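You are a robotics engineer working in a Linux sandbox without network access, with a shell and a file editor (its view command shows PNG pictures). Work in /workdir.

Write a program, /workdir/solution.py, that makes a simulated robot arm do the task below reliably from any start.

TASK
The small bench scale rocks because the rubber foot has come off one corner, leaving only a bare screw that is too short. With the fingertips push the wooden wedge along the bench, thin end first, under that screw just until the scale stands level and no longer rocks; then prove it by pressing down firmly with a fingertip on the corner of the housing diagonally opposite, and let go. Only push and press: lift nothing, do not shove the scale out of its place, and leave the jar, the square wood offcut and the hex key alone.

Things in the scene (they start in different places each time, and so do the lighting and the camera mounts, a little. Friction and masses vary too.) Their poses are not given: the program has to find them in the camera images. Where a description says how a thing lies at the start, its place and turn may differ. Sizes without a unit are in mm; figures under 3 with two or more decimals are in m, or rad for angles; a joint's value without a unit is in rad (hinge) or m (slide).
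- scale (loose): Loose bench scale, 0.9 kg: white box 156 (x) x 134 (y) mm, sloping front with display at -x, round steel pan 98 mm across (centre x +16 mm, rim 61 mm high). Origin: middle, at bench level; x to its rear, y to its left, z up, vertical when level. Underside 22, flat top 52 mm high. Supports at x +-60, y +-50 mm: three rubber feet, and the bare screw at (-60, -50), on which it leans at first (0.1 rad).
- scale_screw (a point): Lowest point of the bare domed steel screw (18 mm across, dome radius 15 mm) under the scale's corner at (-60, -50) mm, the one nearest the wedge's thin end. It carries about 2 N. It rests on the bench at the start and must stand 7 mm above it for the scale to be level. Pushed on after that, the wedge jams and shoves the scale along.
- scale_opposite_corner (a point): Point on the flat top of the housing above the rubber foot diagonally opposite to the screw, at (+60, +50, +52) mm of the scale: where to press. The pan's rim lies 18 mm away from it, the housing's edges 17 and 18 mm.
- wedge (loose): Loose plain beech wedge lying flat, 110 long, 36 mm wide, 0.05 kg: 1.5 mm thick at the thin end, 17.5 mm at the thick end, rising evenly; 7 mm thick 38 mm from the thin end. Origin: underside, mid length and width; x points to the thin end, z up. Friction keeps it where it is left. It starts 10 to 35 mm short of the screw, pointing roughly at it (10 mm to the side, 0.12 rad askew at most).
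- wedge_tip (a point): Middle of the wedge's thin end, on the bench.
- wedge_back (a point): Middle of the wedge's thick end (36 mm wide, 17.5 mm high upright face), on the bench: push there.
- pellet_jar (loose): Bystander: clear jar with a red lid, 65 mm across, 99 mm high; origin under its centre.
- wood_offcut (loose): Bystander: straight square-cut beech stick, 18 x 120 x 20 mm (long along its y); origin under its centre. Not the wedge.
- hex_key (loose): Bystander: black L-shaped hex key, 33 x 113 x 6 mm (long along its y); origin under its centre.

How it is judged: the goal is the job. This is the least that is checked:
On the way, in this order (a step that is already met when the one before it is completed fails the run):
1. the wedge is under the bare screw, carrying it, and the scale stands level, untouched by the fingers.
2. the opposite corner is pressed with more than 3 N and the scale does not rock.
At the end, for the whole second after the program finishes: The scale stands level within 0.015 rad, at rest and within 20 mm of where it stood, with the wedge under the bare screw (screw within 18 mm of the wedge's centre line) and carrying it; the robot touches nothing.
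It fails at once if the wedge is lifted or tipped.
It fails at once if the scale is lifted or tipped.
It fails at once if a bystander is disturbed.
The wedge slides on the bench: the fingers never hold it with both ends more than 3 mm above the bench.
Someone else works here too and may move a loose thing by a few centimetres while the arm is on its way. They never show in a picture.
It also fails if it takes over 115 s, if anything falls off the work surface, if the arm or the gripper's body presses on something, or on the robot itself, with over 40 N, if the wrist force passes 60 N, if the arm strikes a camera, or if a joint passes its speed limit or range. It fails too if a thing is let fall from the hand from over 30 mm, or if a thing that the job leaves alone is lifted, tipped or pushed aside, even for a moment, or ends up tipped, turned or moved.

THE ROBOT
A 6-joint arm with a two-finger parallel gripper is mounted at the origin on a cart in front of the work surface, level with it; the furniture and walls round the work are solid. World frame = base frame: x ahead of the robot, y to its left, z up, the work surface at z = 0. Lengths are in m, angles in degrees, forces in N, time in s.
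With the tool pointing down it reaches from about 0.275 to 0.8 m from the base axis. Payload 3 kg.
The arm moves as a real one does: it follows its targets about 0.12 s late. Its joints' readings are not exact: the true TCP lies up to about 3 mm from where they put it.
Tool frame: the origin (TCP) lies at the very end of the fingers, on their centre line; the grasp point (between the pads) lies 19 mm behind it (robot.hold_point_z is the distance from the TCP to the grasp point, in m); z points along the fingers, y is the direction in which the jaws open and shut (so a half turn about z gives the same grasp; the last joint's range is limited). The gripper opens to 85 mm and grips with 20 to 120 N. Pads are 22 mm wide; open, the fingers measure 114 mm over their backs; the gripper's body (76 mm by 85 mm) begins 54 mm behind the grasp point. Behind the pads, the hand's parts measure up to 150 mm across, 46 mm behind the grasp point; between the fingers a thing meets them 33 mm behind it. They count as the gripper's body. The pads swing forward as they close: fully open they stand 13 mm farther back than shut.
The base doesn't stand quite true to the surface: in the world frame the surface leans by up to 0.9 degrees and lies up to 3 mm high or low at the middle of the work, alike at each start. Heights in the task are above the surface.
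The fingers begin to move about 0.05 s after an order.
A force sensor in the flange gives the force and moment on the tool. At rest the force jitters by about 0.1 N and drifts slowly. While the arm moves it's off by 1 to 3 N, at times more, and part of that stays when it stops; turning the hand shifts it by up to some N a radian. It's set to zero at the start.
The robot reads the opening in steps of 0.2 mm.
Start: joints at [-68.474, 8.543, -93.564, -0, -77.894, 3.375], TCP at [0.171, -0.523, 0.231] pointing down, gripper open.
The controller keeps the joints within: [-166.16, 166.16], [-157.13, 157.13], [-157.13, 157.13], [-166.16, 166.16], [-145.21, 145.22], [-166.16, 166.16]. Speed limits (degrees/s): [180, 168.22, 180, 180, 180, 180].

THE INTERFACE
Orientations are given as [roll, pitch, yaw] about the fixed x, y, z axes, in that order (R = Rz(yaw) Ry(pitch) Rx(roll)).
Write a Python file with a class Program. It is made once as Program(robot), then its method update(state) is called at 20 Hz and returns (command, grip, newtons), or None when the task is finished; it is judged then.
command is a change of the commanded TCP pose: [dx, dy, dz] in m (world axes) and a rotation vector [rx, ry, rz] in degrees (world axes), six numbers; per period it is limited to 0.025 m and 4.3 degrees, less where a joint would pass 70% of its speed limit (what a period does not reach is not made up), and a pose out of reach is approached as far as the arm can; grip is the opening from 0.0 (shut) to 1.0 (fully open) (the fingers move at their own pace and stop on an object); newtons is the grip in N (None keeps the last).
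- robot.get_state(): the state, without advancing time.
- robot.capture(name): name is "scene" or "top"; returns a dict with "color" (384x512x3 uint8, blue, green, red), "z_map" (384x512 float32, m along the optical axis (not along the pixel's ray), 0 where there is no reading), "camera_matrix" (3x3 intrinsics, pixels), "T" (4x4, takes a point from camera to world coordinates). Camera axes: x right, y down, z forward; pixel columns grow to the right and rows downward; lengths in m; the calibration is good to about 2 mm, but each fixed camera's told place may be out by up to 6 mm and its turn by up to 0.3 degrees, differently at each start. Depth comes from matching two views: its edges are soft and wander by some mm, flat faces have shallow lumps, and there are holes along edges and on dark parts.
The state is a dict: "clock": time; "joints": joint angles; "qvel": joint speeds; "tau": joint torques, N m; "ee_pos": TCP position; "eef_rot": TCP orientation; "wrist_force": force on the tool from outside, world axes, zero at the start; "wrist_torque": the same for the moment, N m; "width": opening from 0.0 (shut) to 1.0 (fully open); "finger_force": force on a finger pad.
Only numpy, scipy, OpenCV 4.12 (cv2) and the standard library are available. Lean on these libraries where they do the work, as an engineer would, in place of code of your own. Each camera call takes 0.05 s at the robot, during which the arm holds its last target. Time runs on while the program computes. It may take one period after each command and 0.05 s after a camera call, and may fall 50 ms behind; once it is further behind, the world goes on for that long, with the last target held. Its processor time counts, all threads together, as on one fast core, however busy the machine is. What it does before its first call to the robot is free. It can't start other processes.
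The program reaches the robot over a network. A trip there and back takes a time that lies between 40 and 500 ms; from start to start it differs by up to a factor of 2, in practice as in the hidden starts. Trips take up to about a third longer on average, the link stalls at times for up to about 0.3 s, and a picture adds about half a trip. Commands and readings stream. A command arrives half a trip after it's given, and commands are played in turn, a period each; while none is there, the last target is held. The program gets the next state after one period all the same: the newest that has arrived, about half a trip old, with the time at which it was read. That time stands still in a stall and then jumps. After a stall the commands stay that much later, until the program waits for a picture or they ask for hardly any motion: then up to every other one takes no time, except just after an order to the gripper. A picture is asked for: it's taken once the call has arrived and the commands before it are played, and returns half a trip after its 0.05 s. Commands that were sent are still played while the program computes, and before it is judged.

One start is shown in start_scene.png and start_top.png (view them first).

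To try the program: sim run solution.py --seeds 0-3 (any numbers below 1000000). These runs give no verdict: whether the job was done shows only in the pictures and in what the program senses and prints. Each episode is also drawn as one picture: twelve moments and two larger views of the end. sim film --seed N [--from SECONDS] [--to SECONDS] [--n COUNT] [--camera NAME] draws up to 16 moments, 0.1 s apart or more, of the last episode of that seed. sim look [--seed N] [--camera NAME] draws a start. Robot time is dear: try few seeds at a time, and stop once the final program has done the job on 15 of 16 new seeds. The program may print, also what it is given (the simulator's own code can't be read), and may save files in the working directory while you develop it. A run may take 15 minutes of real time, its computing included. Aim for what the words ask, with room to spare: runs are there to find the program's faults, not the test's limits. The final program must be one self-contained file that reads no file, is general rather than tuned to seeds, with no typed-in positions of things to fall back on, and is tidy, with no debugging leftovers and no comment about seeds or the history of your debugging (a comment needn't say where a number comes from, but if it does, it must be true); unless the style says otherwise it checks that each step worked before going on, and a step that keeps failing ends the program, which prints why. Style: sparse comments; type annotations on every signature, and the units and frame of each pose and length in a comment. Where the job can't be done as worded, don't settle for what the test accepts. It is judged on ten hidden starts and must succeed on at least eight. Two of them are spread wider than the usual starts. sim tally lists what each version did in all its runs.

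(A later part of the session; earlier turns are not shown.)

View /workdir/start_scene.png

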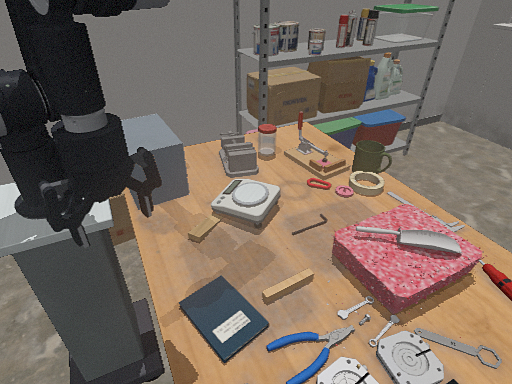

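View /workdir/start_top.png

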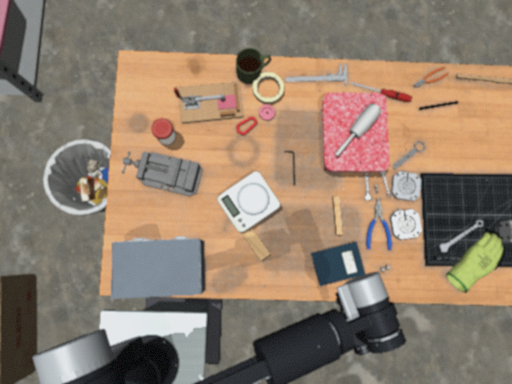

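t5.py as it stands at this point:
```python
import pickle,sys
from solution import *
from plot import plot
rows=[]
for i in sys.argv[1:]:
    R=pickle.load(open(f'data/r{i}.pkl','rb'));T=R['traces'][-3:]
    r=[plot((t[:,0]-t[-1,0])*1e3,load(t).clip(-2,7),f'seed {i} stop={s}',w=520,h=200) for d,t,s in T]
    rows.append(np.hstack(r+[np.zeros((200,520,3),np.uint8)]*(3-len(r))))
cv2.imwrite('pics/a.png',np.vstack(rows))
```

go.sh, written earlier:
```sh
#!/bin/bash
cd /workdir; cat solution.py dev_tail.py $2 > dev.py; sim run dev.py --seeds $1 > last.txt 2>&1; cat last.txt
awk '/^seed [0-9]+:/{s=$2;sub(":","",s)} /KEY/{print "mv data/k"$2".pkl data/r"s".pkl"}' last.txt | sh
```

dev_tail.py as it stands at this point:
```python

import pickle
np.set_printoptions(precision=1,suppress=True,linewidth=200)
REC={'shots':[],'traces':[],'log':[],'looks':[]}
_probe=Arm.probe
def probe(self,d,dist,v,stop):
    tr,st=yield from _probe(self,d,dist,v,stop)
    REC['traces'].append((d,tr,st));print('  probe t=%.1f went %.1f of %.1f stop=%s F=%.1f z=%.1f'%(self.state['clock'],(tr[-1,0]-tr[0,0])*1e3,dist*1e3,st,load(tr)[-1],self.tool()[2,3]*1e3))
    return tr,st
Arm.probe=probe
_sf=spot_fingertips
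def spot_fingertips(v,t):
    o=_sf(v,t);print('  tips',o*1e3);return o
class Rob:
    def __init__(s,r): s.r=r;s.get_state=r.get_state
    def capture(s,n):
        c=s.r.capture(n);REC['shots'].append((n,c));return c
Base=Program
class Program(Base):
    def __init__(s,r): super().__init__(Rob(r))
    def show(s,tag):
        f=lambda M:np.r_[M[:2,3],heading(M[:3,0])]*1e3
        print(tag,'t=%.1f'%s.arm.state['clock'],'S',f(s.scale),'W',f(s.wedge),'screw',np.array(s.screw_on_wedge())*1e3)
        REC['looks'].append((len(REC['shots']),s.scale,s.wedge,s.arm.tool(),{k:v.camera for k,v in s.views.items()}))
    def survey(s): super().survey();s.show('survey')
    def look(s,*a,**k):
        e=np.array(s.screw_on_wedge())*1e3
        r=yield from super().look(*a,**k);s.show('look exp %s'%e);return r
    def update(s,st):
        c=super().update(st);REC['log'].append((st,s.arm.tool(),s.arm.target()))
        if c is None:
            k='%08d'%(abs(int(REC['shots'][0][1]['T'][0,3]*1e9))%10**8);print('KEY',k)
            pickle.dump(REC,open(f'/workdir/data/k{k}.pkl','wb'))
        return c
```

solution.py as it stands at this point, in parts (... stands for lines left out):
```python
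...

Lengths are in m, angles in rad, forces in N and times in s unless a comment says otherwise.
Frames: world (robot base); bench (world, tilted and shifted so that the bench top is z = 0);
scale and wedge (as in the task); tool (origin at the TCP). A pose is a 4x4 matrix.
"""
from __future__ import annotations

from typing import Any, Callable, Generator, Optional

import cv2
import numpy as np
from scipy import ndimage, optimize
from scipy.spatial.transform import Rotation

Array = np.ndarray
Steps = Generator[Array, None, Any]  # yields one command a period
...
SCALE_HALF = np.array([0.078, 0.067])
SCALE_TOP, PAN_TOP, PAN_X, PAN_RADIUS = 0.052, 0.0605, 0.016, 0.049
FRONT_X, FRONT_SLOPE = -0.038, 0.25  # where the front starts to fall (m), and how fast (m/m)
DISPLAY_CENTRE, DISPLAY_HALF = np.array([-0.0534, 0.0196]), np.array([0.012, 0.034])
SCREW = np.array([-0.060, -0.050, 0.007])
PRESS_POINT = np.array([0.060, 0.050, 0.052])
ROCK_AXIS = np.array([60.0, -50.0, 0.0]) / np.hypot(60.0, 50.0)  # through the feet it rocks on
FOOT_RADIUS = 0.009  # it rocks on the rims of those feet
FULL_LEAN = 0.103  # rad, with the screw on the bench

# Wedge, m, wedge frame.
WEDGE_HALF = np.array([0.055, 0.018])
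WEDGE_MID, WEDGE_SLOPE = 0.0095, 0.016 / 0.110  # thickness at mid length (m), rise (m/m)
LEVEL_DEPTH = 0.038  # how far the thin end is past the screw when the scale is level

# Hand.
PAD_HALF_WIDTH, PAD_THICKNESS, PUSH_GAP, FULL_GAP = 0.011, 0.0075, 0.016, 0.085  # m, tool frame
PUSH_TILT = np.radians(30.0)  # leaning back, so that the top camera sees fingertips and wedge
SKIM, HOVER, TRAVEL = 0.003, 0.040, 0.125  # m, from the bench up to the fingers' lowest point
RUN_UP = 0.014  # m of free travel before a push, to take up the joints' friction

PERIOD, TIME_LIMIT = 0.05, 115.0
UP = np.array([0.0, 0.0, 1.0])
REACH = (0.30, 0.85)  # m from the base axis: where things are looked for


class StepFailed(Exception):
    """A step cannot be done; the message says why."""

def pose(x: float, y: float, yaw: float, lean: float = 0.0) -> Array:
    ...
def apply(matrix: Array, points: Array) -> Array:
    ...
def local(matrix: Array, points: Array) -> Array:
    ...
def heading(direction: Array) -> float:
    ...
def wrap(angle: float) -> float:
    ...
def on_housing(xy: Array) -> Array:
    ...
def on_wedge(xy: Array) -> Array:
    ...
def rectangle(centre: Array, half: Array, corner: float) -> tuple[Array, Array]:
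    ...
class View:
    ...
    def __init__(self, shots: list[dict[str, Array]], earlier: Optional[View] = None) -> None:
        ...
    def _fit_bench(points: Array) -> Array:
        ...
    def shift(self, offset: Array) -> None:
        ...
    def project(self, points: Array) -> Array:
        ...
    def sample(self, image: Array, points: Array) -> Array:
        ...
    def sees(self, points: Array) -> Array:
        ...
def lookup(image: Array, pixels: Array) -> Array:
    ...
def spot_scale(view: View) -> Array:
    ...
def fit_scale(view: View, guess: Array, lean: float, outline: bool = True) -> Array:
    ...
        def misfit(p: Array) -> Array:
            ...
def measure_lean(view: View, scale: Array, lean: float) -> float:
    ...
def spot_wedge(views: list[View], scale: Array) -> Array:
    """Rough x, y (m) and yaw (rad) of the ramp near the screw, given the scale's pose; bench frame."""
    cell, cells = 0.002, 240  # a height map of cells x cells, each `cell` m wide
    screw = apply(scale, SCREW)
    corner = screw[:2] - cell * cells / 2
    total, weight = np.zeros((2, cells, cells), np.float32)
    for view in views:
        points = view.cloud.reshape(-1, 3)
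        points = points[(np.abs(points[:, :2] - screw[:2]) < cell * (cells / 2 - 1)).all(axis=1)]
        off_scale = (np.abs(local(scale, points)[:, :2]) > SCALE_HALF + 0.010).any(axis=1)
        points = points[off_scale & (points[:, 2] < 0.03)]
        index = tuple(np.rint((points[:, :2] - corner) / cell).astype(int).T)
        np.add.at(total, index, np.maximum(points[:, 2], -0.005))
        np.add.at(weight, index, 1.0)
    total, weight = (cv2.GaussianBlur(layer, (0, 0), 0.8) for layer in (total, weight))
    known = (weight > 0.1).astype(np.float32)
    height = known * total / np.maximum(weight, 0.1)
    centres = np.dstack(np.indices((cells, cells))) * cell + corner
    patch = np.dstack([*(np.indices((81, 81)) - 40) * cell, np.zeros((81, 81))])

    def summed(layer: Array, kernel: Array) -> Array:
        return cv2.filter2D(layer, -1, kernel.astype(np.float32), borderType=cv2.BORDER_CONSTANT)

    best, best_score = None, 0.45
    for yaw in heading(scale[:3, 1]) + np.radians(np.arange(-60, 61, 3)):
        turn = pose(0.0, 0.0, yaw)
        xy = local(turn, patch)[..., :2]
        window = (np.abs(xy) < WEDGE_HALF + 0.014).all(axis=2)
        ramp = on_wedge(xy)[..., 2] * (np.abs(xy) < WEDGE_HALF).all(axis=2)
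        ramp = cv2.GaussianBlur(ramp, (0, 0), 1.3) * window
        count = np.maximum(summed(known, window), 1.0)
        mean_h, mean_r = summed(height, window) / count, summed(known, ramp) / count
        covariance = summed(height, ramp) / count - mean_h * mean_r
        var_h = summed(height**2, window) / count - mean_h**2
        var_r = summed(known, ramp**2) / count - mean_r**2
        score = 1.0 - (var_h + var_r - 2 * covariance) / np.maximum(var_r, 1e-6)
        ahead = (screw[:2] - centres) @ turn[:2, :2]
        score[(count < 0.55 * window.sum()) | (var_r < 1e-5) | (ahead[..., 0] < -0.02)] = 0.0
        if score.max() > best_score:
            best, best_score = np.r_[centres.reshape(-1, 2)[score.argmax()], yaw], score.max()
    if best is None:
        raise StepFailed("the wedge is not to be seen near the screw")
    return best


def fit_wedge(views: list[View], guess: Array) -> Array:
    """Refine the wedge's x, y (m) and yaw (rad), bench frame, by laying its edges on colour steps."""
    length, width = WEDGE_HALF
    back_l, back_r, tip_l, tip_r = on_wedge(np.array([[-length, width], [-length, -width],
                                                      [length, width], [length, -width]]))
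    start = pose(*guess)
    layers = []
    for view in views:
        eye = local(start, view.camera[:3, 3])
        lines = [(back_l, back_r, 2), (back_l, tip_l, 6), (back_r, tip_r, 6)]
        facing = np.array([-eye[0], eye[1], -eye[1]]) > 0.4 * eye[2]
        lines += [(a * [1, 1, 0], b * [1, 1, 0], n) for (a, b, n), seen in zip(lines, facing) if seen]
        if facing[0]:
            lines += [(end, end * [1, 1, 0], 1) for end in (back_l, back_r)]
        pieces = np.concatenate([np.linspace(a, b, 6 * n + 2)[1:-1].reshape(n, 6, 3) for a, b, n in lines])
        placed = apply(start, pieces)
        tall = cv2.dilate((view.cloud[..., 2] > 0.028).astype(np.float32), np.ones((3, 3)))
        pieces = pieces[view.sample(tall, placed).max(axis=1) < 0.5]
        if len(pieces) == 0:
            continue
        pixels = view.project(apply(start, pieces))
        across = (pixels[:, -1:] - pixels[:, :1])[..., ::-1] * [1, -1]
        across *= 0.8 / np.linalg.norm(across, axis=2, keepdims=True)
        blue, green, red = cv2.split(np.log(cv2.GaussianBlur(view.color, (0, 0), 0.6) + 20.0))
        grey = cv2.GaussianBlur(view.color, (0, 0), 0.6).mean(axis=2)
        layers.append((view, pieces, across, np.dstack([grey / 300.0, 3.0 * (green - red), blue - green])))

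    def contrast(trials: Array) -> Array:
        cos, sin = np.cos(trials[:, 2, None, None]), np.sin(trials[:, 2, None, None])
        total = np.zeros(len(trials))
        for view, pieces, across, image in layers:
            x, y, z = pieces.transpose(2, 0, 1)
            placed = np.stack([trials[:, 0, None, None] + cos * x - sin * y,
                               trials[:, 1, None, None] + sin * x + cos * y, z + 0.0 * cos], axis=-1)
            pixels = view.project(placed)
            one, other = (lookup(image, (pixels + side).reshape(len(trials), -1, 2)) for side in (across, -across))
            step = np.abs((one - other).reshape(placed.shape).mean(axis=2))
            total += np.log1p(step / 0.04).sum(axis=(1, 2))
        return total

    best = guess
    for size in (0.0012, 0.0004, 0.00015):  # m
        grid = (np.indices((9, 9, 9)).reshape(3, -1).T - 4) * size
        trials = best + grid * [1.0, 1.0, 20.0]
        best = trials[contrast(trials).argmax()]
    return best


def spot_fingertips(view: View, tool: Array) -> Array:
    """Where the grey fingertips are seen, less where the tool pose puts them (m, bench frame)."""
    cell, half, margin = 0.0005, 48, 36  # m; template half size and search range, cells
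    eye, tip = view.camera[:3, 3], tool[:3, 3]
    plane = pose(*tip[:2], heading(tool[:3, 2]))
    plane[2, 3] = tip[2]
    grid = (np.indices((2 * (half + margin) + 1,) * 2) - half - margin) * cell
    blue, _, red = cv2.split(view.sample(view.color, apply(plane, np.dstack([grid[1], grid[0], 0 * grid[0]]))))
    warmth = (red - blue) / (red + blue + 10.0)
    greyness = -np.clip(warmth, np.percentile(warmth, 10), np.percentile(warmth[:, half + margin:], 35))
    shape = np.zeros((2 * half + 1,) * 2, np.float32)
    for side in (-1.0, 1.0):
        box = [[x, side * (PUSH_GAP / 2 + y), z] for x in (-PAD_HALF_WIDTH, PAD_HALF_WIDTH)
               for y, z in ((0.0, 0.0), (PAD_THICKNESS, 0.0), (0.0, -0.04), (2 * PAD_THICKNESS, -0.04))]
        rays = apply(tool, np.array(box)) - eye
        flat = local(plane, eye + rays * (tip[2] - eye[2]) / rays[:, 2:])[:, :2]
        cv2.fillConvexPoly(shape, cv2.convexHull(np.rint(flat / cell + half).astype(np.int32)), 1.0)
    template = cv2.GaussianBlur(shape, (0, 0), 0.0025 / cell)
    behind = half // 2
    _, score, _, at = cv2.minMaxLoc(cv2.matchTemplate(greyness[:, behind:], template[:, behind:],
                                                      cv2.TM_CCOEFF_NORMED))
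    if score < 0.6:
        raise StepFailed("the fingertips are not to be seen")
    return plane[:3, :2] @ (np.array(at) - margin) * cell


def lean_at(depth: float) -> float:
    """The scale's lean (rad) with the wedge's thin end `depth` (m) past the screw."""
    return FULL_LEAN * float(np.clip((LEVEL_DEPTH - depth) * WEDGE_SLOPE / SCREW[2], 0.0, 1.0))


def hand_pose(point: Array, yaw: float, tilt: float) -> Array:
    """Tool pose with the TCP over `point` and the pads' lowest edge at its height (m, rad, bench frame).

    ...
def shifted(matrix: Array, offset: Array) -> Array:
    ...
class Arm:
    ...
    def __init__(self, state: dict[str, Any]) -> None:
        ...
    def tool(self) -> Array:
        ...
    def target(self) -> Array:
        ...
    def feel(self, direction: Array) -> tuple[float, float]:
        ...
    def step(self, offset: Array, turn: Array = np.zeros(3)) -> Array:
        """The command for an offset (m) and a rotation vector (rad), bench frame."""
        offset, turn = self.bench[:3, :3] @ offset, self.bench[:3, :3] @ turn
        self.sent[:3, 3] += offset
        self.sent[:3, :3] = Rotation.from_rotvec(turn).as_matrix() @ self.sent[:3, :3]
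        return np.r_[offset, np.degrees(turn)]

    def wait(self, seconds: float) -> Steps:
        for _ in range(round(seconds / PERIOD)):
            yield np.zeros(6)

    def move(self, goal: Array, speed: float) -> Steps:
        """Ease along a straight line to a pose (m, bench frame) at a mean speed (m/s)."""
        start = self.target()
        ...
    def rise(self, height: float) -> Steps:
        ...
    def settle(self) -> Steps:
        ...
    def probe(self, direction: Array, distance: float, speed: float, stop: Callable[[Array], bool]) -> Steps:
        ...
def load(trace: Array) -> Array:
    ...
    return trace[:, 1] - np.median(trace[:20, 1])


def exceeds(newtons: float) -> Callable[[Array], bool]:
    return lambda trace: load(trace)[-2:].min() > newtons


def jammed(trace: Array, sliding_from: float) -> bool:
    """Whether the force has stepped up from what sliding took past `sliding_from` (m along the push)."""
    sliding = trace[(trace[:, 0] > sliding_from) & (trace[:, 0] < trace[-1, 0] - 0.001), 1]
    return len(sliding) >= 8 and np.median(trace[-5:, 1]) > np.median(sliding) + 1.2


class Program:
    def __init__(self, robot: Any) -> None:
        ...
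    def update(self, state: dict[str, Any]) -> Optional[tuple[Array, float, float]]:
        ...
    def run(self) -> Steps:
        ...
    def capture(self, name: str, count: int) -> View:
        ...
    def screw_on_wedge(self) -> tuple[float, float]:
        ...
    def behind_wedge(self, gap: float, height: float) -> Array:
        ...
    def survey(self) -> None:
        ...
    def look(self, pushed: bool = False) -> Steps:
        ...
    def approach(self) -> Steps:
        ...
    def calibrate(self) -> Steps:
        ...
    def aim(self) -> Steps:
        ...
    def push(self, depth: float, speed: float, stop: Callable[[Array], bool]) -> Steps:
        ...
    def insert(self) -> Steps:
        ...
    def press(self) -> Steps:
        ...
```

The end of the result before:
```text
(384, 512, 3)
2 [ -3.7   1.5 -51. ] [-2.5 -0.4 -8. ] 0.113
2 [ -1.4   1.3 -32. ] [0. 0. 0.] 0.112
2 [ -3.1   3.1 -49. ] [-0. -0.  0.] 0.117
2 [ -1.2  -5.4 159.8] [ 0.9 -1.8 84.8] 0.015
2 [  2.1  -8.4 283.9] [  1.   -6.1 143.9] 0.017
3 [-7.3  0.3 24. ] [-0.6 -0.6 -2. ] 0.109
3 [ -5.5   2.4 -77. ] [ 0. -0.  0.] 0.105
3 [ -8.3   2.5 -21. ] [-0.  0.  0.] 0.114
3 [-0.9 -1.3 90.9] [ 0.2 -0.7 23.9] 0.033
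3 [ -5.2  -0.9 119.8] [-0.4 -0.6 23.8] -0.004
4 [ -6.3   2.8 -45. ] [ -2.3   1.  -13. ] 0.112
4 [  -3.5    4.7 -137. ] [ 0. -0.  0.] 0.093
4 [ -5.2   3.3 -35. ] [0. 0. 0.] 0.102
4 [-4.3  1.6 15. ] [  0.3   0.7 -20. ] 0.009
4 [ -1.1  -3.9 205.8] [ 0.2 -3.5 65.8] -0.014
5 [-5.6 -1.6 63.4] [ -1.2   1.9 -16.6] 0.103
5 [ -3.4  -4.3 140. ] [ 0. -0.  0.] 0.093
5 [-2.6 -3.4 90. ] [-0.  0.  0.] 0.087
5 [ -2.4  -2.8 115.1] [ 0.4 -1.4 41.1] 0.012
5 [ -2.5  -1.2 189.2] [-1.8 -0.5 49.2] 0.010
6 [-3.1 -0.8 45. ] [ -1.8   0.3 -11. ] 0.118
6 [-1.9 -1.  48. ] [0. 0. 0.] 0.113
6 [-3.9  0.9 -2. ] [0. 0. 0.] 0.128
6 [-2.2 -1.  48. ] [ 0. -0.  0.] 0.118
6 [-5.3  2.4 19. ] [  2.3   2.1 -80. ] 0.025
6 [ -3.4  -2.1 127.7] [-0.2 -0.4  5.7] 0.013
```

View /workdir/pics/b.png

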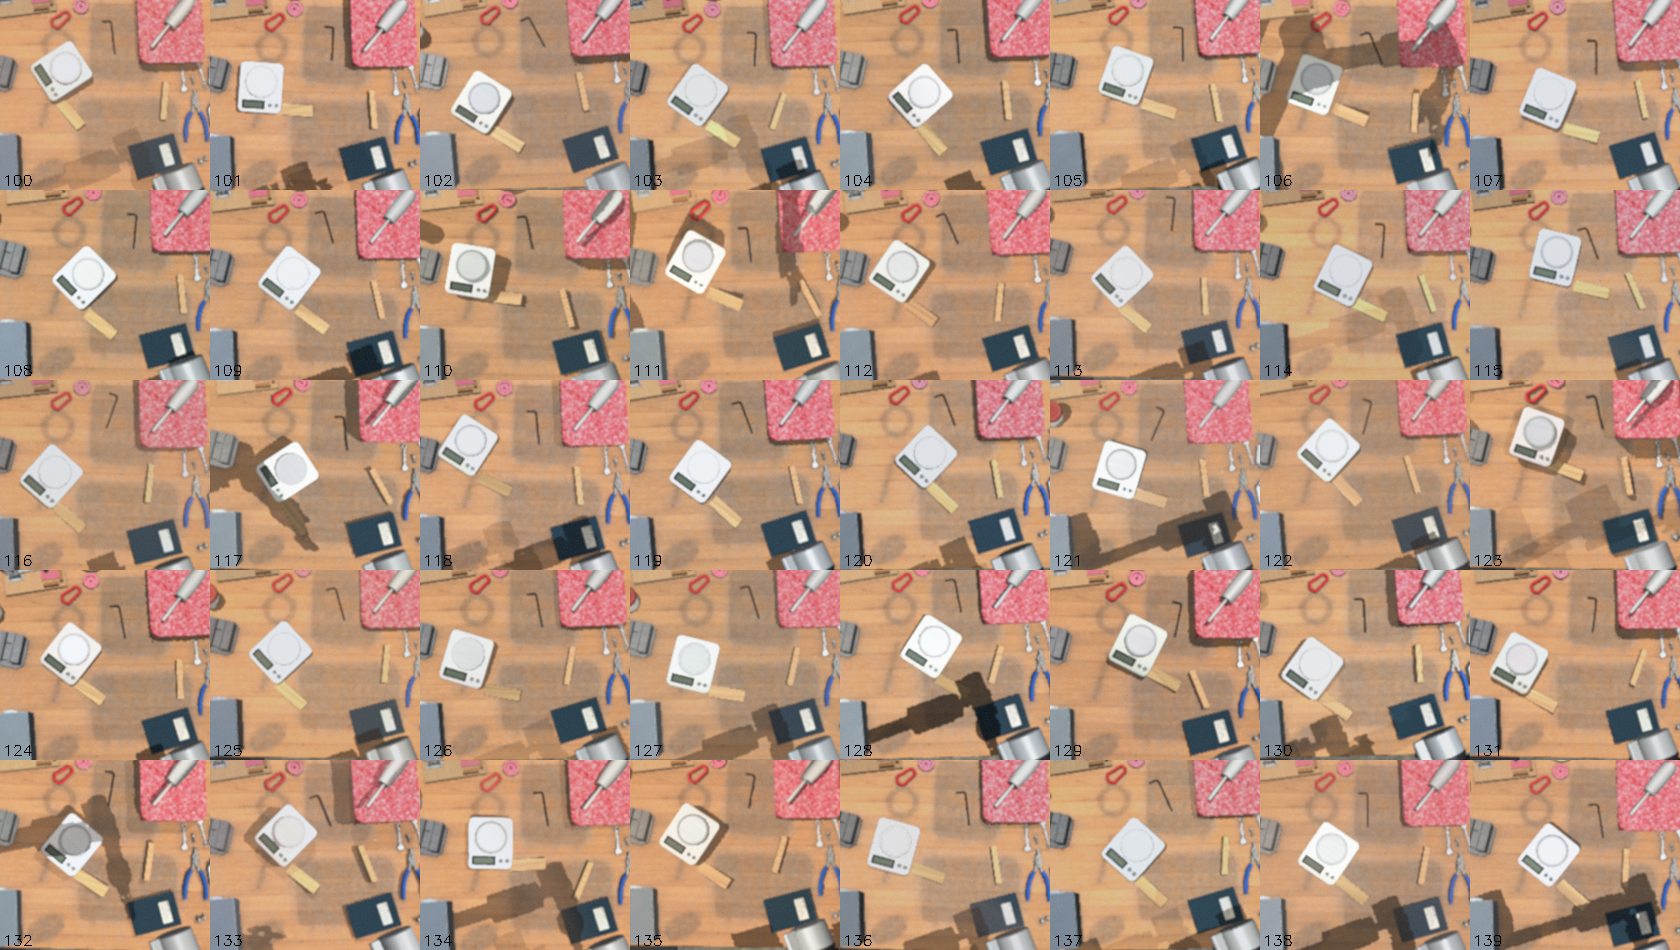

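```bash
cd /workdir; cat > build1.py <<'E'
s=open('solution.py').read()
def rep(a,b):
    global s
    assert s.count(a)==1,a
    s=s.replace(a,b)
rep('''def fit_wedge(views: list[View], guess: Array) -> Array:
    """Refine the wedge's x, y (m) and yaw (rad), bench frame, by laying its edges on colour steps."""
''','''def fit_wedge(views: list[View], start: Array, yaw_range: float) -> Array:
    """Refine the wedge's pose (m, bench frame), within about `yaw_range` (rad), on colour steps."""
''')
rep("    start = pose(*guess)\n    layers","    layers")
rep('''"""Rough x, y (m) and yaw (rad) of the ramp near the screw, given the scale's pose; bench frame."""''','''"""Rough pose of the ramp near the screw, given the scale's pose (m, both bench frame)."""''')
rep("np.r_[centres.reshape(-1, 2)[score.argmax()], yaw], score.max()","pose(*centres.reshape(-1, 2)[score.argmax()], yaw), score.max()")
rep("x, y, z = pieces.transpose(2, 0, 1)","x, y, z = (pieces - THICK_PART).transpose(2, 0, 1)")
rep('''        blue, green, red = cv2.split(np.log(cv2.GaussianBlur(view.color, (0, 0), 0.6) + 20.0))
        grey = cv2.GaussianBlur(view.color, (0, 0), 0.6).mean(axis=2)
        layers.append((view, pieces, across, np.dstack([grey / 300.0, 3.0 * (green - red), blue - green])))
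''','''        smooth = cv2.GaussianBlur(view.color, (0, 0), 0.6)
        blue, green, red = cv2.split(np.log(smooth + 20.0))
        features = np.dstack([smooth.mean(axis=2) / 300.0, 3.0 * (green - red), blue - green])
        layers.append((view, pieces, across, features))
''')
rep('''            one, other = (lookup(image, (pixels + side).reshape(len(trials), -1, 2)) for side in (across, -across))
''','''            one, other = (lookup(image, (pixels + side).reshape(len(trials), -1, 2))
                          for side in (across, -across))
''')
rep('''    best = guess
    for size''','''    best = guess = np.r_[apply(start, THICK_PART)[:2], heading(start[:3, 0])]
    span = np.array([0.005, 0.005, yaw_range])
    grid = (np.indices((9, 9, 9)).reshape(3, -1).T / 4.0 - 1.0) * span
    for size''')
a=s.index("    for size in (0.0012");b=s.index("def spot_fingertips")
s=s[:a]+'''    for zoom in (1.0, 0.33, 0.12):
        trials = best + zoom * grid
        best = trials[(contrast(trials) - (((trials - guess) / span) ** 2).sum(axis=1)).argmax()]
    return pose(*best) @ pose(-THICK_PART[0], 0.0, 0.0)


'''+s[b:]
rep('''LEVEL_DEPTH = 0.038  # how far the thin end is past the screw when the scale is level
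''','''THICK_PART = np.array([-0.035, 0.0, 0.0])  # stays in sight when the rest is under the scale
# "Depth" is how far the thin end is past the screw, m along the wedge.
CLEAR_DEPTH, PAUSE_DEPTH, LEVEL_DEPTH, MAX_DEPTH = -0.008, 0.027, 0.038, 0.044
''')
rep('''RUN_UP = 0.014  # m of free travel before a push, to take up the joints' friction

PERIOD, TIME_LIMIT = 0.05, 115.0
''','''RUN_UP = 0.018  # m of free travel before a push, to take up the joints' friction
PAD_LEAD = PAD_HALF_WIDTH * np.cos(PUSH_TILT)  # m along the bench, from the TCP to a pad's edge
FINGER_ROOM = 0.038  # m of free bench that the leaning fingers need behind their tips

PERIOD = 0.05
LAST_START = 95.0  # s: no step is begun after this
MAX_GIVE = 0.0007  # m: a pressed corner that sinks more than this rocks
''')
rep('''def spot_fingertips(view: View, tool: Array) -> Array:''','''def spot_fingertips(view: View, tool: Array) -> Optional[Array]:''')
rep('''    if score < 0.6:
        raise StepFailed("the fingertips are not to be seen")
    return plane[:3, :2] @ (np.array(at) - margin) * cell
''','''    return plane[:3, :2] @ (np.array(at) - margin) * cell if score > 0.7 else None
''')
rep('''    def wait(self, seconds: float) -> Steps:
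''','''    def wait(self, seconds: float) -> Steps:
''')
s=s[:s.index("def jammed(")]+'''def jams(sliding: float, earliest: float) -> Callable[[Array], bool]:
    """A test for the step in force as the fourth foot lands.

    The wedge slides from `sliding` on, and cannot be home before `earliest` (m, as in the trace).
    """
    def test(trace: Array) -> bool:
        here = trace[-1, 0]
        steady = trace[(trace[:, 0] > sliding) & (trace[:, 0] < here - 0.001), 1]
        return here > earliest and len(steady) >= 8 and np.median(trace[-5:, 1]) > np.median(steady) + 0.8

    return lambda trace: test(trace) or exceeds(8.0)(trace)


class Program:
    def __init__(self, robot: Any) -> None:
        self.robot = robot
        self.arm = Arm(robot.get_state())
        self.views: dict[str, View] = {}
        self.scale = np.eye(4)  # pose, m, bench frame
        self.wedge = np.eye(4)  # pose, m, bench frame
        self.lean = FULL_LEAN  # rad, as the depth map shows it
        self.standoff = RUN_UP  # m along the wedge, from the fingertips to its thick end
        self.moved = False  # whether the last look found something out of its expected place
        self.steps = self.run()

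    def update(self, state: dict[str, Any]) -> Optional[tuple[Array, float, float]]:
        self.arm.state = state
        command = next(self.steps, None)
        return None if command is None else (command, self.arm.gap / FULL_GAP, 40.0)

    def run(self) -> Steps:
        try:
            self.persist(self.survey)
            yield from self.arm.move(self.behind_wedge(TRAVEL), 0.20)
            yield from self.approach()
            yield from self.calibrate()
            yield from self.level_and_prove()
            print("done: the scale stands level on the wedge and did not rock when pressed")
        except StepFailed as reason:
            print(f"stopped: {reason}")
            yield from self.arm.rise(TRAVEL)

    def level_and_prove(self) -> Steps:
        """Take whichever step the last look calls for; each step ends with a new look."""
        seated = proved = False
        for _ in range(10):
            depth, aside = self.screw_on_wedge()
            home = seated and depth > LEVEL_DEPTH - 0.004 and abs(aside) < 0.015 and abs(self.lean) < 0.055
            if home and proved:
                return
            if self.arm.state["clock"] > LAST_START:
                break
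            if self.moved:
                yield from self.approach()
                continue
            seated = proved = False
            if home:
                give = yield from self.press()
                yield from self.approach()
                seated, proved = not self.moved, give < MAX_GIVE
                if seated and not proved:
                    print(f"the corner gave {give * 1000:.1f} mm: pushing the wedge on")
                    yield from self.push(min(give / WEDGE_SLOPE, 0.012), creep=True)
            elif depth < CLEAR_DEPTH and abs(aside) > 0.011:
                yield from self.aim()
            elif abs(aside) > 0.015 or depth > MAX_DEPTH + 0.004:
                yield from self.draw_back()
            elif depth < PAUSE_DEPTH - 0.006:
                if (yield from self.push(PAUSE_DEPTH - depth, creep=False)) and not self.moved:
                    raise StepFailed("the wedge does not slide under the screw")
            else:
                yield from self.push(max(MAX_DEPTH - depth, 0.0), creep=True)
                seated = not self.moved
        depth, aside = self.screw_on_wedge()
        raise StepFailed(f"out of tries or time with the scale not proved steady: the wedge is {depth * 1000:.0f} mm "
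                         f"in and {aside * 1000:.0f} mm aside, the scale leans {self.lean:.2f} rad")

    def screw_on_wedge(self) -> tuple[float, float]:
        """The wedge's depth, and how far the screw is left of its centre line (m, wedge frame)."""
        x, y, _ = local(self.wedge, apply(self.scale, SCREW))
        return WEDGE_HALF[0] - x, y

    def at_wedge(self, x: float, y: float, height: float) -> Array:
        """Pushing tool pose (bench frame) with the pads' lowest edge at x, y, height (m, wedge frame)."""
        point = apply(self.wedge, np.array([x + PAD_LEAD, y, height]))
        return hand_pose(point, heading(self.wedge[:3, 0]), PUSH_TILT)

    def behind_wedge(self, height: float) -> Array:
        """Tool pose (bench frame) standing off the thick end, `height` (m) above the bench."""
        return self.at_wedge(-WEDGE_HALF[0] - self.standoff - 2 * PAD_LEAD, 0.0, height)

    def capture(self, name: str, count: int) -> View:
        self.views[name] = View([self.robot.capture(name) for _ in range(count)], self.views.get(name))
        self.arm.state = self.robot.get_state()
        return self.views[name]

    @staticmethod
    def persist(search: Callable[[], None]) -> None:
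        """Give a search three sets of pictures before its failure counts."""
        for _ in range(2):
            with suppress(StepFailed):
                return search()
        return search()

    def survey(self) -> None:
        """Find bench, scale and wedge, and bring the two cameras to agree on the scale's place."""
        top, side = self.capture("top", 2), self.capture("scene", 1)
        scale = fit_scale(top, spot_scale(top), FULL_LEAN)
        mismatch = np.zeros(3)  # m, bench frame
        with suppress(StepFailed):
            mismatch[:2] = (scale - fit_scale(side, scale, FULL_LEAN, outline=False))[:2]
        side.shift(mismatch)
        self.scale = pose(*scale, FULL_LEAN)
        self.wedge = fit_wedge([top, side], spot_wedge([top, side], self.scale), 0.10)
        benches = np.array([top.bench, side.bench])
        self.arm.bench[:3, :3] = Rotation.from_matrix(benches[:, :3, :3]).mean().as_matrix()
        self.arm.bench[:3, 3] = benches[:, :3, 3].mean(axis=0) - mismatch / 2

    def track(self) -> None:
        """Find scale and wedge again from above."""
        top = self.capture("top", 2)
        screw, thick = apply(self.scale, SCREW), apply(self.wedge, THICK_PART)  # expected, m, bench frame
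        lean = lean_at(*self.screw_on_wedge())
        scale = fit_scale(top, spot_scale(top), lean)
        self.scale = pose(*scale, lean)
        spotted = spot_wedge([top], self.scale)
        offset = apply(spotted, THICK_PART) - thick
        wedge_moved = np.linalg.norm(offset) > 0.013
        if wedge_moved:
            self.wedge = fit_wedge([top], fit_wedge([top], spotted, 0.20), 0.10)
        else:
            half_hidden = self.screw_on_wedge()[0] > 0.015
            self.wedge = fit_wedge([top], shifted(self.wedge, offset / 3), 0.04 if half_hidden else 0.16)
        lean = lean_at(*self.screw_on_wedge())
        scale = fit_scale(top, scale, lean)
        self.scale, self.lean = pose(*scale, lean), measure_lean(top, scale, lean)
        self.moved = wedge_moved or np.linalg.norm((apply(self.scale, SCREW) - screw)[:2]) > 0.008

    def look(self) -> Steps:
        yield from self.arm.settle()
        self.persist(self.track)

    def room_behind_wedge(self) -> float:
        """Length of free bench behind the thick end (m, along the wedge)."""
        room = np.inf
        for view in self.views.values():
            height = cv2.medianBlur(view.cloud[..., 2].astype(np.float32), 3)
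            by_hand = ndimage.maximum_filter(height, 9) > 0.033
            x, y, _ = local(self.wedge, view.cloud[(height > 0.012) & ~by_hand]).T
            behind = -x - WEDGE_HALF[0]
            behind = np.sort(behind[(behind > 0.020) & (np.abs(y) < 0.025)])
            if len(behind) > 12:
                room = min(room, behind[6])
        return room

    def approach(self) -> Steps:
        """Hover behind the wedge, following it if it has been moved."""
        yield from self.arm.rise(HOVER)
        for _ in range(4):
            yield from self.arm.move(self.behind_wedge(HOVER), 0.10)
            yield from self.look()
            if not self.moved:
                break
        else:
            raise StepFailed("the wedge or the scale keeps changing place")
        self.persist(self.choose_standoff)

    def choose_standoff(self) -> None:
        self.capture("scene", 1)
        self.standoff = min(RUN_UP, self.room_behind_wedge() - FINGER_ROOM)
        if self.standoff < -0.004:
            raise StepFailed("there is no room for the fingers behind the wedge")
        self.standoff = max(self.standoff, 0.005)

    def sight_fingertips(self) -> None:
        offset = spot_fingertips(self.views["top"], self.arm.tool())  # m, bench frame
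        if offset is None:
            print("the fingertips are hard to see: keeping the calibration as it is")
        else:
            self.arm.bench[:3, 3] -= self.arm.bench[:3, :3] @ offset

    def calibrate(self) -> Steps:
        """Tie the joints' readings to the bench frame: place by sight, height by touch."""
        arm = self.arm
        self.sight_fingertips()
        yield from arm.move(self.behind_wedge(0.030), 0.06)
        yield from arm.move(self.behind_wedge(0.009), 0.03)
        yield from arm.settle()
        _, touched = yield from arm.probe(-UP, 0.024, 0.0022, exceeds(2.0))
        if not touched:
            raise StepFailed("the bench was not felt")
        arm.bench[2, 3] += arm.tool()[2, 3] - PAD_HALF_WIDTH * np.sin(PUSH_TILT)
        yield from arm.move(self.behind_wedge(0.020), 0.025)
        yield from self.look()
        self.sight_fingertips()

    def stroke(self, start: Array, end: Array, release: Array) -> Steps:
        """Lower the pads' edge to `start`, slide it to `end`, leave by `release` (m, wedge frame)."""
        yield from self.arm.rise(HOVER)
        for point, speed in ((np.r_[start[:2], HOVER], 0.10), (start, 0.03), (end, 0.015),
                             (release, 0.04), (np.r_[release[:2], HOVER], 0.06)):
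            yield from self.arm.move(self.at_wedge(*point), speed)
            yield from self.arm.wait(0.2)

    def aim(self) -> Steps:
        """Nudge the wedge's side so that it points at the screw."""
        depth, aside = self.screw_on_wedge()
        # m, wedge frame x: where to push, clear of the housing, and what the wedge swings about
        x, pivot = min(0.015, 0.003 - depth), -0.050
        swing = np.arctan2(aside, WEDGE_HALF[0] - depth - pivot)
        touching = -np.sign(aside) * (WEDGE_HALF[1] + PUSH_GAP / 2 + PAD_THICKNESS + 0.001)  # m, wedge frame y
        clear = np.array([x, touching - np.sign(aside) * 0.010, 0.002])
        yield from self.stroke(clear, np.array([x, touching + swing * (x - pivot), 0.002]), clear)
        self.wedge = self.wedge @ pose(pivot, 0.0, swing) @ pose(-pivot, 0.0, 0.0)
        yield from self.approach()

    def draw_back(self) -> Steps:
        """Push against the wedge's slope until its thin end is short of the screw again."""
        depth, _ = self.screw_on_wedge()
        distance = depth - 2 * CLEAR_DEPTH  # m along the wedge
        x = min(-0.005, 0.003 - depth)  # m, wedge frame: clear of the housing
        contact = on_wedge(np.array([x - 0.018, 0.0]))  # m, wedge frame
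        if contact[0] < 0.005 - WEDGE_HALF[0] or distance > self.room_behind_wedge() - FINGER_ROOM:
            raise StepFailed("the wedge has missed its place and there is no room to draw it back")
        end = contact - [distance, 0.0, 0.0]
        yield from self.stroke(np.r_[x, contact[1:]], end, end + UP * 0.010)
        self.wedge = self.wedge @ pose(-distance, 0.0, 0.0)
        yield from self.approach()

    def push(self, distance: float, creep: bool) -> Steps:
        """Push the wedge up to `distance` (m, along it) at the screw; returns whether force stopped it."""
        arm = self.arm
        depth, aside = self.screw_on_wedge()
        course = np.array([2 * WEDGE_HALF[0] - depth, aside + np.clip(aside, -0.004, 0.004), 0.0])  # wedge frame
        direction = self.wedge[:3, :3] @ course / np.linalg.norm(course)
        if arm.target()[2, 3] > 0.015:
            lead = -self.wedge[:3, 1] * self.standoff * course[1] / course[0]  # m, bench frame: to meet it centred
            yield from arm.move(shifted(self.behind_wedge(0.020), lead), 0.05)
            yield from arm.move(shifted(self.behind_wedge(SKIM), lead), 0.02)
        contact = arm.target()[:3, 3] @ direction + self.standoff  # m along the push, bench frame
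        speed, stop = 0.012, exceeds(8.0)
        if creep:
            yield from arm.move(shifted(arm.target(), direction * (self.standoff - 0.004)), 0.015)
            speed, stop = 0.002, jams(contact + 0.001, contact + LEVEL_DEPTH - 0.002 - depth)
        yield from arm.settle()
        travel = contact + distance - arm.target()[:3, 3] @ direction
        trace, stopped = yield from arm.probe(direction, travel, speed, stop)
        self.wedge = shifted(self.wedge, direction * max(trace[-1, 0] - contact, 0.0))
        self.standoff = min(RUN_UP, self.standoff + distance)
        back = trace[-1, 0] - self.standoff - arm.target()[:3, 3] @ direction
        yield from arm.move(shifted(arm.target(), direction * back), 0.025)
        yield from self.look()
        return stopped

    def press(self) -> Steps:
        """Press the corner opposite the screw and let go; returns how far it sank under the load (m)."""
        arm = self.arm
        yield from arm.rise(TRAVEL)
        arm.gap = 0.0
        corner = apply(self.scale, PRESS_POINT)  # m, bench frame
        yaw = heading(corner - apply(self.scale, np.array([PAN_X, 0.0, 0.0]))) + np.pi / 2  # pads along the rim
        yield from arm.move(hand_pose(np.r_[corner[:2], TRAVEL], yaw, 0.0), 0.18)
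        yield from arm.move(hand_pose(corner + UP * 0.009, yaw, 0.0), 0.06)
        yield from arm.settle()
        trace, touched = yield from arm.probe(-UP, 0.016, 0.0024, exceeds(3.5))
        for _ in range(3):
            if touched and load(trace)[-8:].min() < 7.0:
                more, _ = yield from arm.probe(-UP, 0.0007, 0.0024, exceeds(5.0))
                trace = np.r_[trace, more]
        force = ndimage.median_filter(load(trace), 5)
        if force[-8:].min() < 4.5:
            raise StepFailed("the corner of the housing was not felt")
        yield from arm.wait(1.0)
        yield from arm.move(shifted(arm.target(), UP * 0.018), 0.02)
        yield from arm.rise(TRAVEL)
        arm.gap = PUSH_GAP
        yield from arm.move(self.behind_wedge(TRAVEL), 0.18)
        return trace[-1, 0] - trace[np.flatnonzero(force < 0.7)[-1] + 1, 0]
'''
rep("from typing import","from contextlib import suppress\nfrom typing import")
rep('''def lean_at(depth: float) -> float:
    """The scale's lean (rad) with the wedge's thin end `depth` (m) past the screw."""
''','''def lean_at(depth: float, aside: float) -> float:
    """The scale's lean (rad) for the wedge's depth and the screw's offset from its middle (m, wedge frame)."""
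    if abs(aside) > WEDGE_HALF[1]:
        return FULL_LEAN
''')
open('solution.py','w').write(s)
E
python3 build1.py; sed -i "s/print('  tips',o\*1e3)/print('  tips',None if o is None else o*1e3)/; s/'screw',np.array(s.screw_on_wedge())\*1e3)/'screw',np.array(s.screw_on_wedge())*1e3,'lean %.3f'%s.lean,'MOVED' if s.moved else '')/" dev_tail.py
cat >> dev_tail.py <<'E'
    def room_behind_wedge(s):
        r=super().room_behind_wedge();print('  room %.0f'%(r*1e3));return r
    def press(s):
        g=yield from super().press();print('  give %.2f'%(g*1e3));return g
E
./go.sh 110,115,117,128,129,134;  python3 t5.py 110 115 117 128 129 134
```

View /workdir/pics/a.png

```text
seed 110: ran (66.27 s, 4.14 s of it while the program computed)
  peaks (forces smoothed over 0.04 s; joint_speed as a share of its limit): {'wrist_N': 18.37, 'joint_speed': 0.19}
  printed:
    survey t=1.9 S [ 539.8 -217.4 -136.6] W [ 460.3 -322.2 1486.5] screw [-8.9 -7.7] lean 0.103 
    look exp [-8.9 -7.7] t=7.2 S [ 539.8 -217.3 -136. ] W [ 463.2 -323.3 1374.9] screw [-9.9  2.4] lean 0.105 
      room 126
      tips [-3.3 -3.2  0. ]
      probe t=16.4 went 10.8 of 24.0 stop=True F=12.8 z=4.3
    look exp [-9.9  2.4] t=19.4 S [ 539.8 -217.3 -135.8] W [ 463.1 -323.4 1374.9] screw [-10.1   2.3] lean 0.097 
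      tips [-0.1  2.1  0. ]
      probe t=27.6 went 55.3 of 55.1 stop=False F=1.7 z=9.1
    look exp [26.8  0.9] t=30.6 S [ 539.9 -217.3 -132.8] W [ 472.3 -290.8 1380.1] screw [23.6  4.7] lean 0.035 
      probe t=43.6 went 19.9 of 24.4 stop=True F=3.4 z=9.1
    look exp [38.8  3.2] t=46.3 S [ 539.8 -216.9 -139.6] W [ 473.3 -276.9 1381.9] screw [36.4  3.4] lean 0.007 
      probe t=56.2 went 8.0 of 16.0 stop=True F=17.2 z=53.8
      give 0.17
    look exp [36.4  3.4] t=63.2 S [ 539.8 -216.9 -139.5] W [ 473.7 -277.  1381.9] screw [36.5  3.8] lean 0.005 
      room 175
    done: the scale stands level on the wedge and did not rock when pressed
    KEY 12171342
seed 115: ran (68.48 s, 4.16 s of it while the program computed)
  peaks (forces smoothed over 0.04 s; joint_speed as a share of its limit): {'wrist_N': 13.95, 'joint_speed': 0.24}
  printed:
    survey t=1.9 S [ 583.2 -313.1 -240.7] W [ 485.7 -426.1 1307.9] screw [-27.7  -5.8] lean 0.103 
    look exp [-27.7  -5.8] t=7.2 S [ 583.3 -313.  -239.6] W [ 484.8 -427.9 1316.3] screw [-29.7  -7.1] lean 0.119 
      room 72
      tips [-1.3 -6.9  0. ]
      probe t=18.9 went 15.5 of 24.0 stop=True F=11.2 z=-0.7
    look exp [-29.7  -7.1] t=21.9 S [ 583.3 -313.  -239.8] W [ 484.7 -428.1 1316.3] screw [-30.   -7.1] lean 0.113 
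      tips [-0.7  1.2  0. ]
      probe t=31.7 went 75.5 of 75.0 stop=False F=1.5 z=9.1
    look exp [26.7 -2.6] t=34.3 S [ 583.  -313.3 -238.7] W [ 506.2 -372.3 1276. ] screw [29.6  0.9] lean 0.044 
      probe t=46.4 went 17.7 of 18.4 stop=True F=3.0 z=9.1
    look exp [42.9  0.6] t=49.0 S [ 583.2 -312.5 -247.3] W [ 509.  -359.5 1282.7] screw [41.2  0.1] lean 0.004 
      probe t=58.8 went 7.0 of 16.0 stop=True F=13.7 z=54.6
      give 0.15
    look exp [41.2  0.1] t=65.5 S [ 583.2 -312.4 -246.7] W [ 509.3 -360.1 1272.4] screw [40.8  0.7] lean 0.013 
      room 148
    done: the scale stands level on the wedge and did not rock when pressed
    KEY 19115673
seed 117: ran (71.68 s, 4.3 s of it while the program computed)
  peaks (forces smoothed over 0.04 s; joint_speed as a share of its limit): {'wrist_N': 26.5, 'joint_speed': 0.25}
  printed:
    survey t=2.4 S [ 495.5 -282.6 -973.2] W [ 351.6 -308.8  537.7] screw [-28.1   5.8] lean 0.103 
    look exp [-28.1   5.8] t=8.9 S [ 495.6 -282.7 -973.1] W [ 353.  -309.5  586.1] screw [-27.5   3. ] lean 0.118 
      room inf
      tips [-6.6 -1.6  0. ]
      probe t=19.2 went 12.3 of 24.0 stop=True F=24.6 z=2.5
    look exp [-27.5   3. ] t=22.7 S [ 495.7 -282.6 -976.9] W [ 355.1 -308.7  572.9] screw [-25.7   4.7] lean 0.127 
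      tips [1.  1.2 0. ]
      probe t=32.2 went 70.4 of 70.7 stop=False F=2.0 z=9.1
    look exp [26.9  1.3] t=35.4 S [ 495.1 -282.7 -971. ] W [ 399.2 -276.5  566.2] screw [29.5  1.7] lean 0.059 
      probe t=47.8 went 18.1 of 18.5 stop=True F=2.8 z=9.1
    look exp [43.5  1.1] t=51.1 S [ 495.8 -282.3 -978.8] W [ 409.5 -267.2  567.1] screw [41.8 -0.4] lean 0.026 
      probe t=60.9 went 6.8 of 16.0 stop=True F=16.6 z=54.8
      give 0.14
    look exp [41.8 -0.4] t=68.4 S [ 495.8 -282.3 -978. ] W [ 411.2 -268.2  558.3] screw [42.7  1.5] lean 0.038 
      room inf
    done: the scale stands level on the wedge and did not rock when pressed
    KEY 42676174
seed 128: ran (76.86 s, 4.83 s of it while the program computed)
  peaks (forces smoothed over 0.04 s; joint_speed as a share of its limit): {'wrist_N': 16.94, 'joint_speed': 0.27}
  printed:
    survey t=2.1 S [ 533.7 -346.  -594.9] W [ 408.4 -410.4 1058.5] screw [-17.3 -13.7] lean 0.103 
    look exp [-17.3 -13.7] t=7.4 S [ 533.7 -346.  -595.4] W [ 408.5 -412.2 1050.1] screw [-18.9 -12. ] lean 0.122 
      room 45
      tips [ 1.1 -0.1  0. ]
      probe t=16.1 went 9.1 of 24.0 stop=True F=14.4 z=6.3
    look exp [-18.9 -12. ] t=19.3 S [ 533.7 -346.  -595.1] W [ 409.  -411.6 1045.3] screw [-18.2 -11.6] lean 0.117 
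      tips [-0.6  0.9  0. ]
    look exp [-18.7   0. ] t=29.0 S [ 533.7 -346.  -595.6] W [ 412.3 -414.6  978.2] screw [-19.5  -2.2] lean 0.117 
      room 45
      probe t=38.0 went 54.4 of 53.6 stop=False F=1.7 z=9.1
    look exp [26.9 -0.6] t=41.1 S [ 533.5 -346.1 -594. ] W [ 440.3 -377.3  974.8] screw [27.1  0.4] lean 0.052 
      probe t=53.6 went 18.4 of 20.9 stop=True F=3.3 z=9.0
    look exp [41.2  0.3] t=56.4 S [ 533.8 -345.4 -600.3] W [ 447.1 -365.4  982.6] screw [39.6 -0.5] lean 0.024 
      probe t=66.7 went 7.7 of 16.0 stop=True F=16.1 z=53.8
      give 0.16
    look exp [39.6 -0.5] t=73.9 S [ 533.9 -345.5 -600.6] W [ 448.8 -365.6  962.6] screw [40.3  1.3] lean 0.024 
      room 109
    done: the scale stands level on the wedge and did not rock when pressed
    KEY 23919790
seed 129: ran (62.98 s, 4.12 s of it while the program computed)
  peaks (forces smoothed over 0.04 s; joint_speed as a share of its limit): {'wrist_N': 16.2, 'joint_speed': 0.29}
  printed:
    survey t=1.6 S [ 566.9 -332.  -442.3] W [ 468.9 -415.2 1095.1] screw [-11.5   9.3] lean 0.103 
    look exp [-11.5   9.3] t=6.4 S [ 566.9 -332.1 -441.8] W [ 467.3 -417.5 1099.9] screw [-14.2   8.5] lean 0.114 
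      room 44
      tips [-1.9 -6.9  0. ]
      probe t=17.4 went 13.9 of 24.0 stop=True F=12.9 z=1.0
    look exp [-14.2   8.5] t=20.1 S [ 566.9 -332.  -442.1] W [ 467.4 -417.6 1099.9] screw [-14.3   8.7] lean 0.117 
      tips [-0.9  0.5  0. ]
      probe t=27.4 went 46.7 of 47.0 stop=False F=1.0 z=9.1
    look exp [26.6  4.5] t=29.9 S [ 566.8 -332.1 -439.5] W [ 481.8 -377.9 1105.3] screw [27.5  3.3] lean 0.040 
      probe t=41.2 went 16.8 of 20.5 stop=True F=3.3 z=9.1
    look exp [39.7  2.4] t=43.8 S [ 567.1 -331.5 -447.1] W [ 486.4 -366.4 1109.8] screw [38.6  2.6] lean 0.016 
      probe t=53.6 went 7.4 of 16.0 stop=True F=15.5 z=54.1
      give 0.16
    look exp [38.6  2.6] t=60.3 S [ 567.1 -331.5 -446.9] W [ 486.2 -366.1 1116.4] screw [38.9  2.1] lean 0.010 
      room 104
    done: the scale stands level on the wedge and did not rock when pressed
    KEY 27497775
seed 134: ran (32.49 s, 2.78 s of it while the program computed)
  peaks (forces smoothed over 0.04 s; joint_speed as a share of its limit): {'wrist_N': 12.61, 'joint_speed': 0.23}
  printed:
    survey t=2.3 S [ 546.1 -267.2  -23.4] W [ 480.9 -382.6 1591.5] screw [-11.4  -5.3] lean 0.103 
    look exp [-11.4  -5.3] t=8.1 S [ 546.2 -267.1  -21.3] W [ 480.8 -385.  1583.1] screw [-13.8  -5.1] lean 0.121 
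      room 114
      tips [ 2.2 -7.   0. ]
      probe t=17.2 went 9.5 of 24.0 stop=True F=12.9 z=5.7
    look exp [-13.8  -5.1] t=20.5 S [ 546.1 -267.1  -21.3] W [ 480.4 -384.  1587.9] screw [-12.7  -5.7] lean 0.113 
      tips [-1.   0.5  0. ]
      probe t=25.4 went 13.5 of 57.7 stop=True F=8.0 z=5.6
    look exp [-12.7  -5.7] t=28.7 S [ 546.1 -267.1  -23.2] W [ 480.8 -385.1 1587.9] screw [-13.9  -5.2] lean 0.121 
    stopped: the wedge does not slide under the screw
    KEY 39858070
seed 110 drawn, picture: /workdir/pics/film_21_110.png
seed 115 drawn, picture: /workdir/pics/film_21_115.png
seed 117 drawn, picture: /workdir/pics/film_21_117.png
seed 128 drawn, picture: /workdir/pics/film_21_128.png
seed 129 drawn, picture: /workdir/pics/film_21_129.png
seed 134 drawn, picture: /workdir/pics/film_21_134.png
6 run
```

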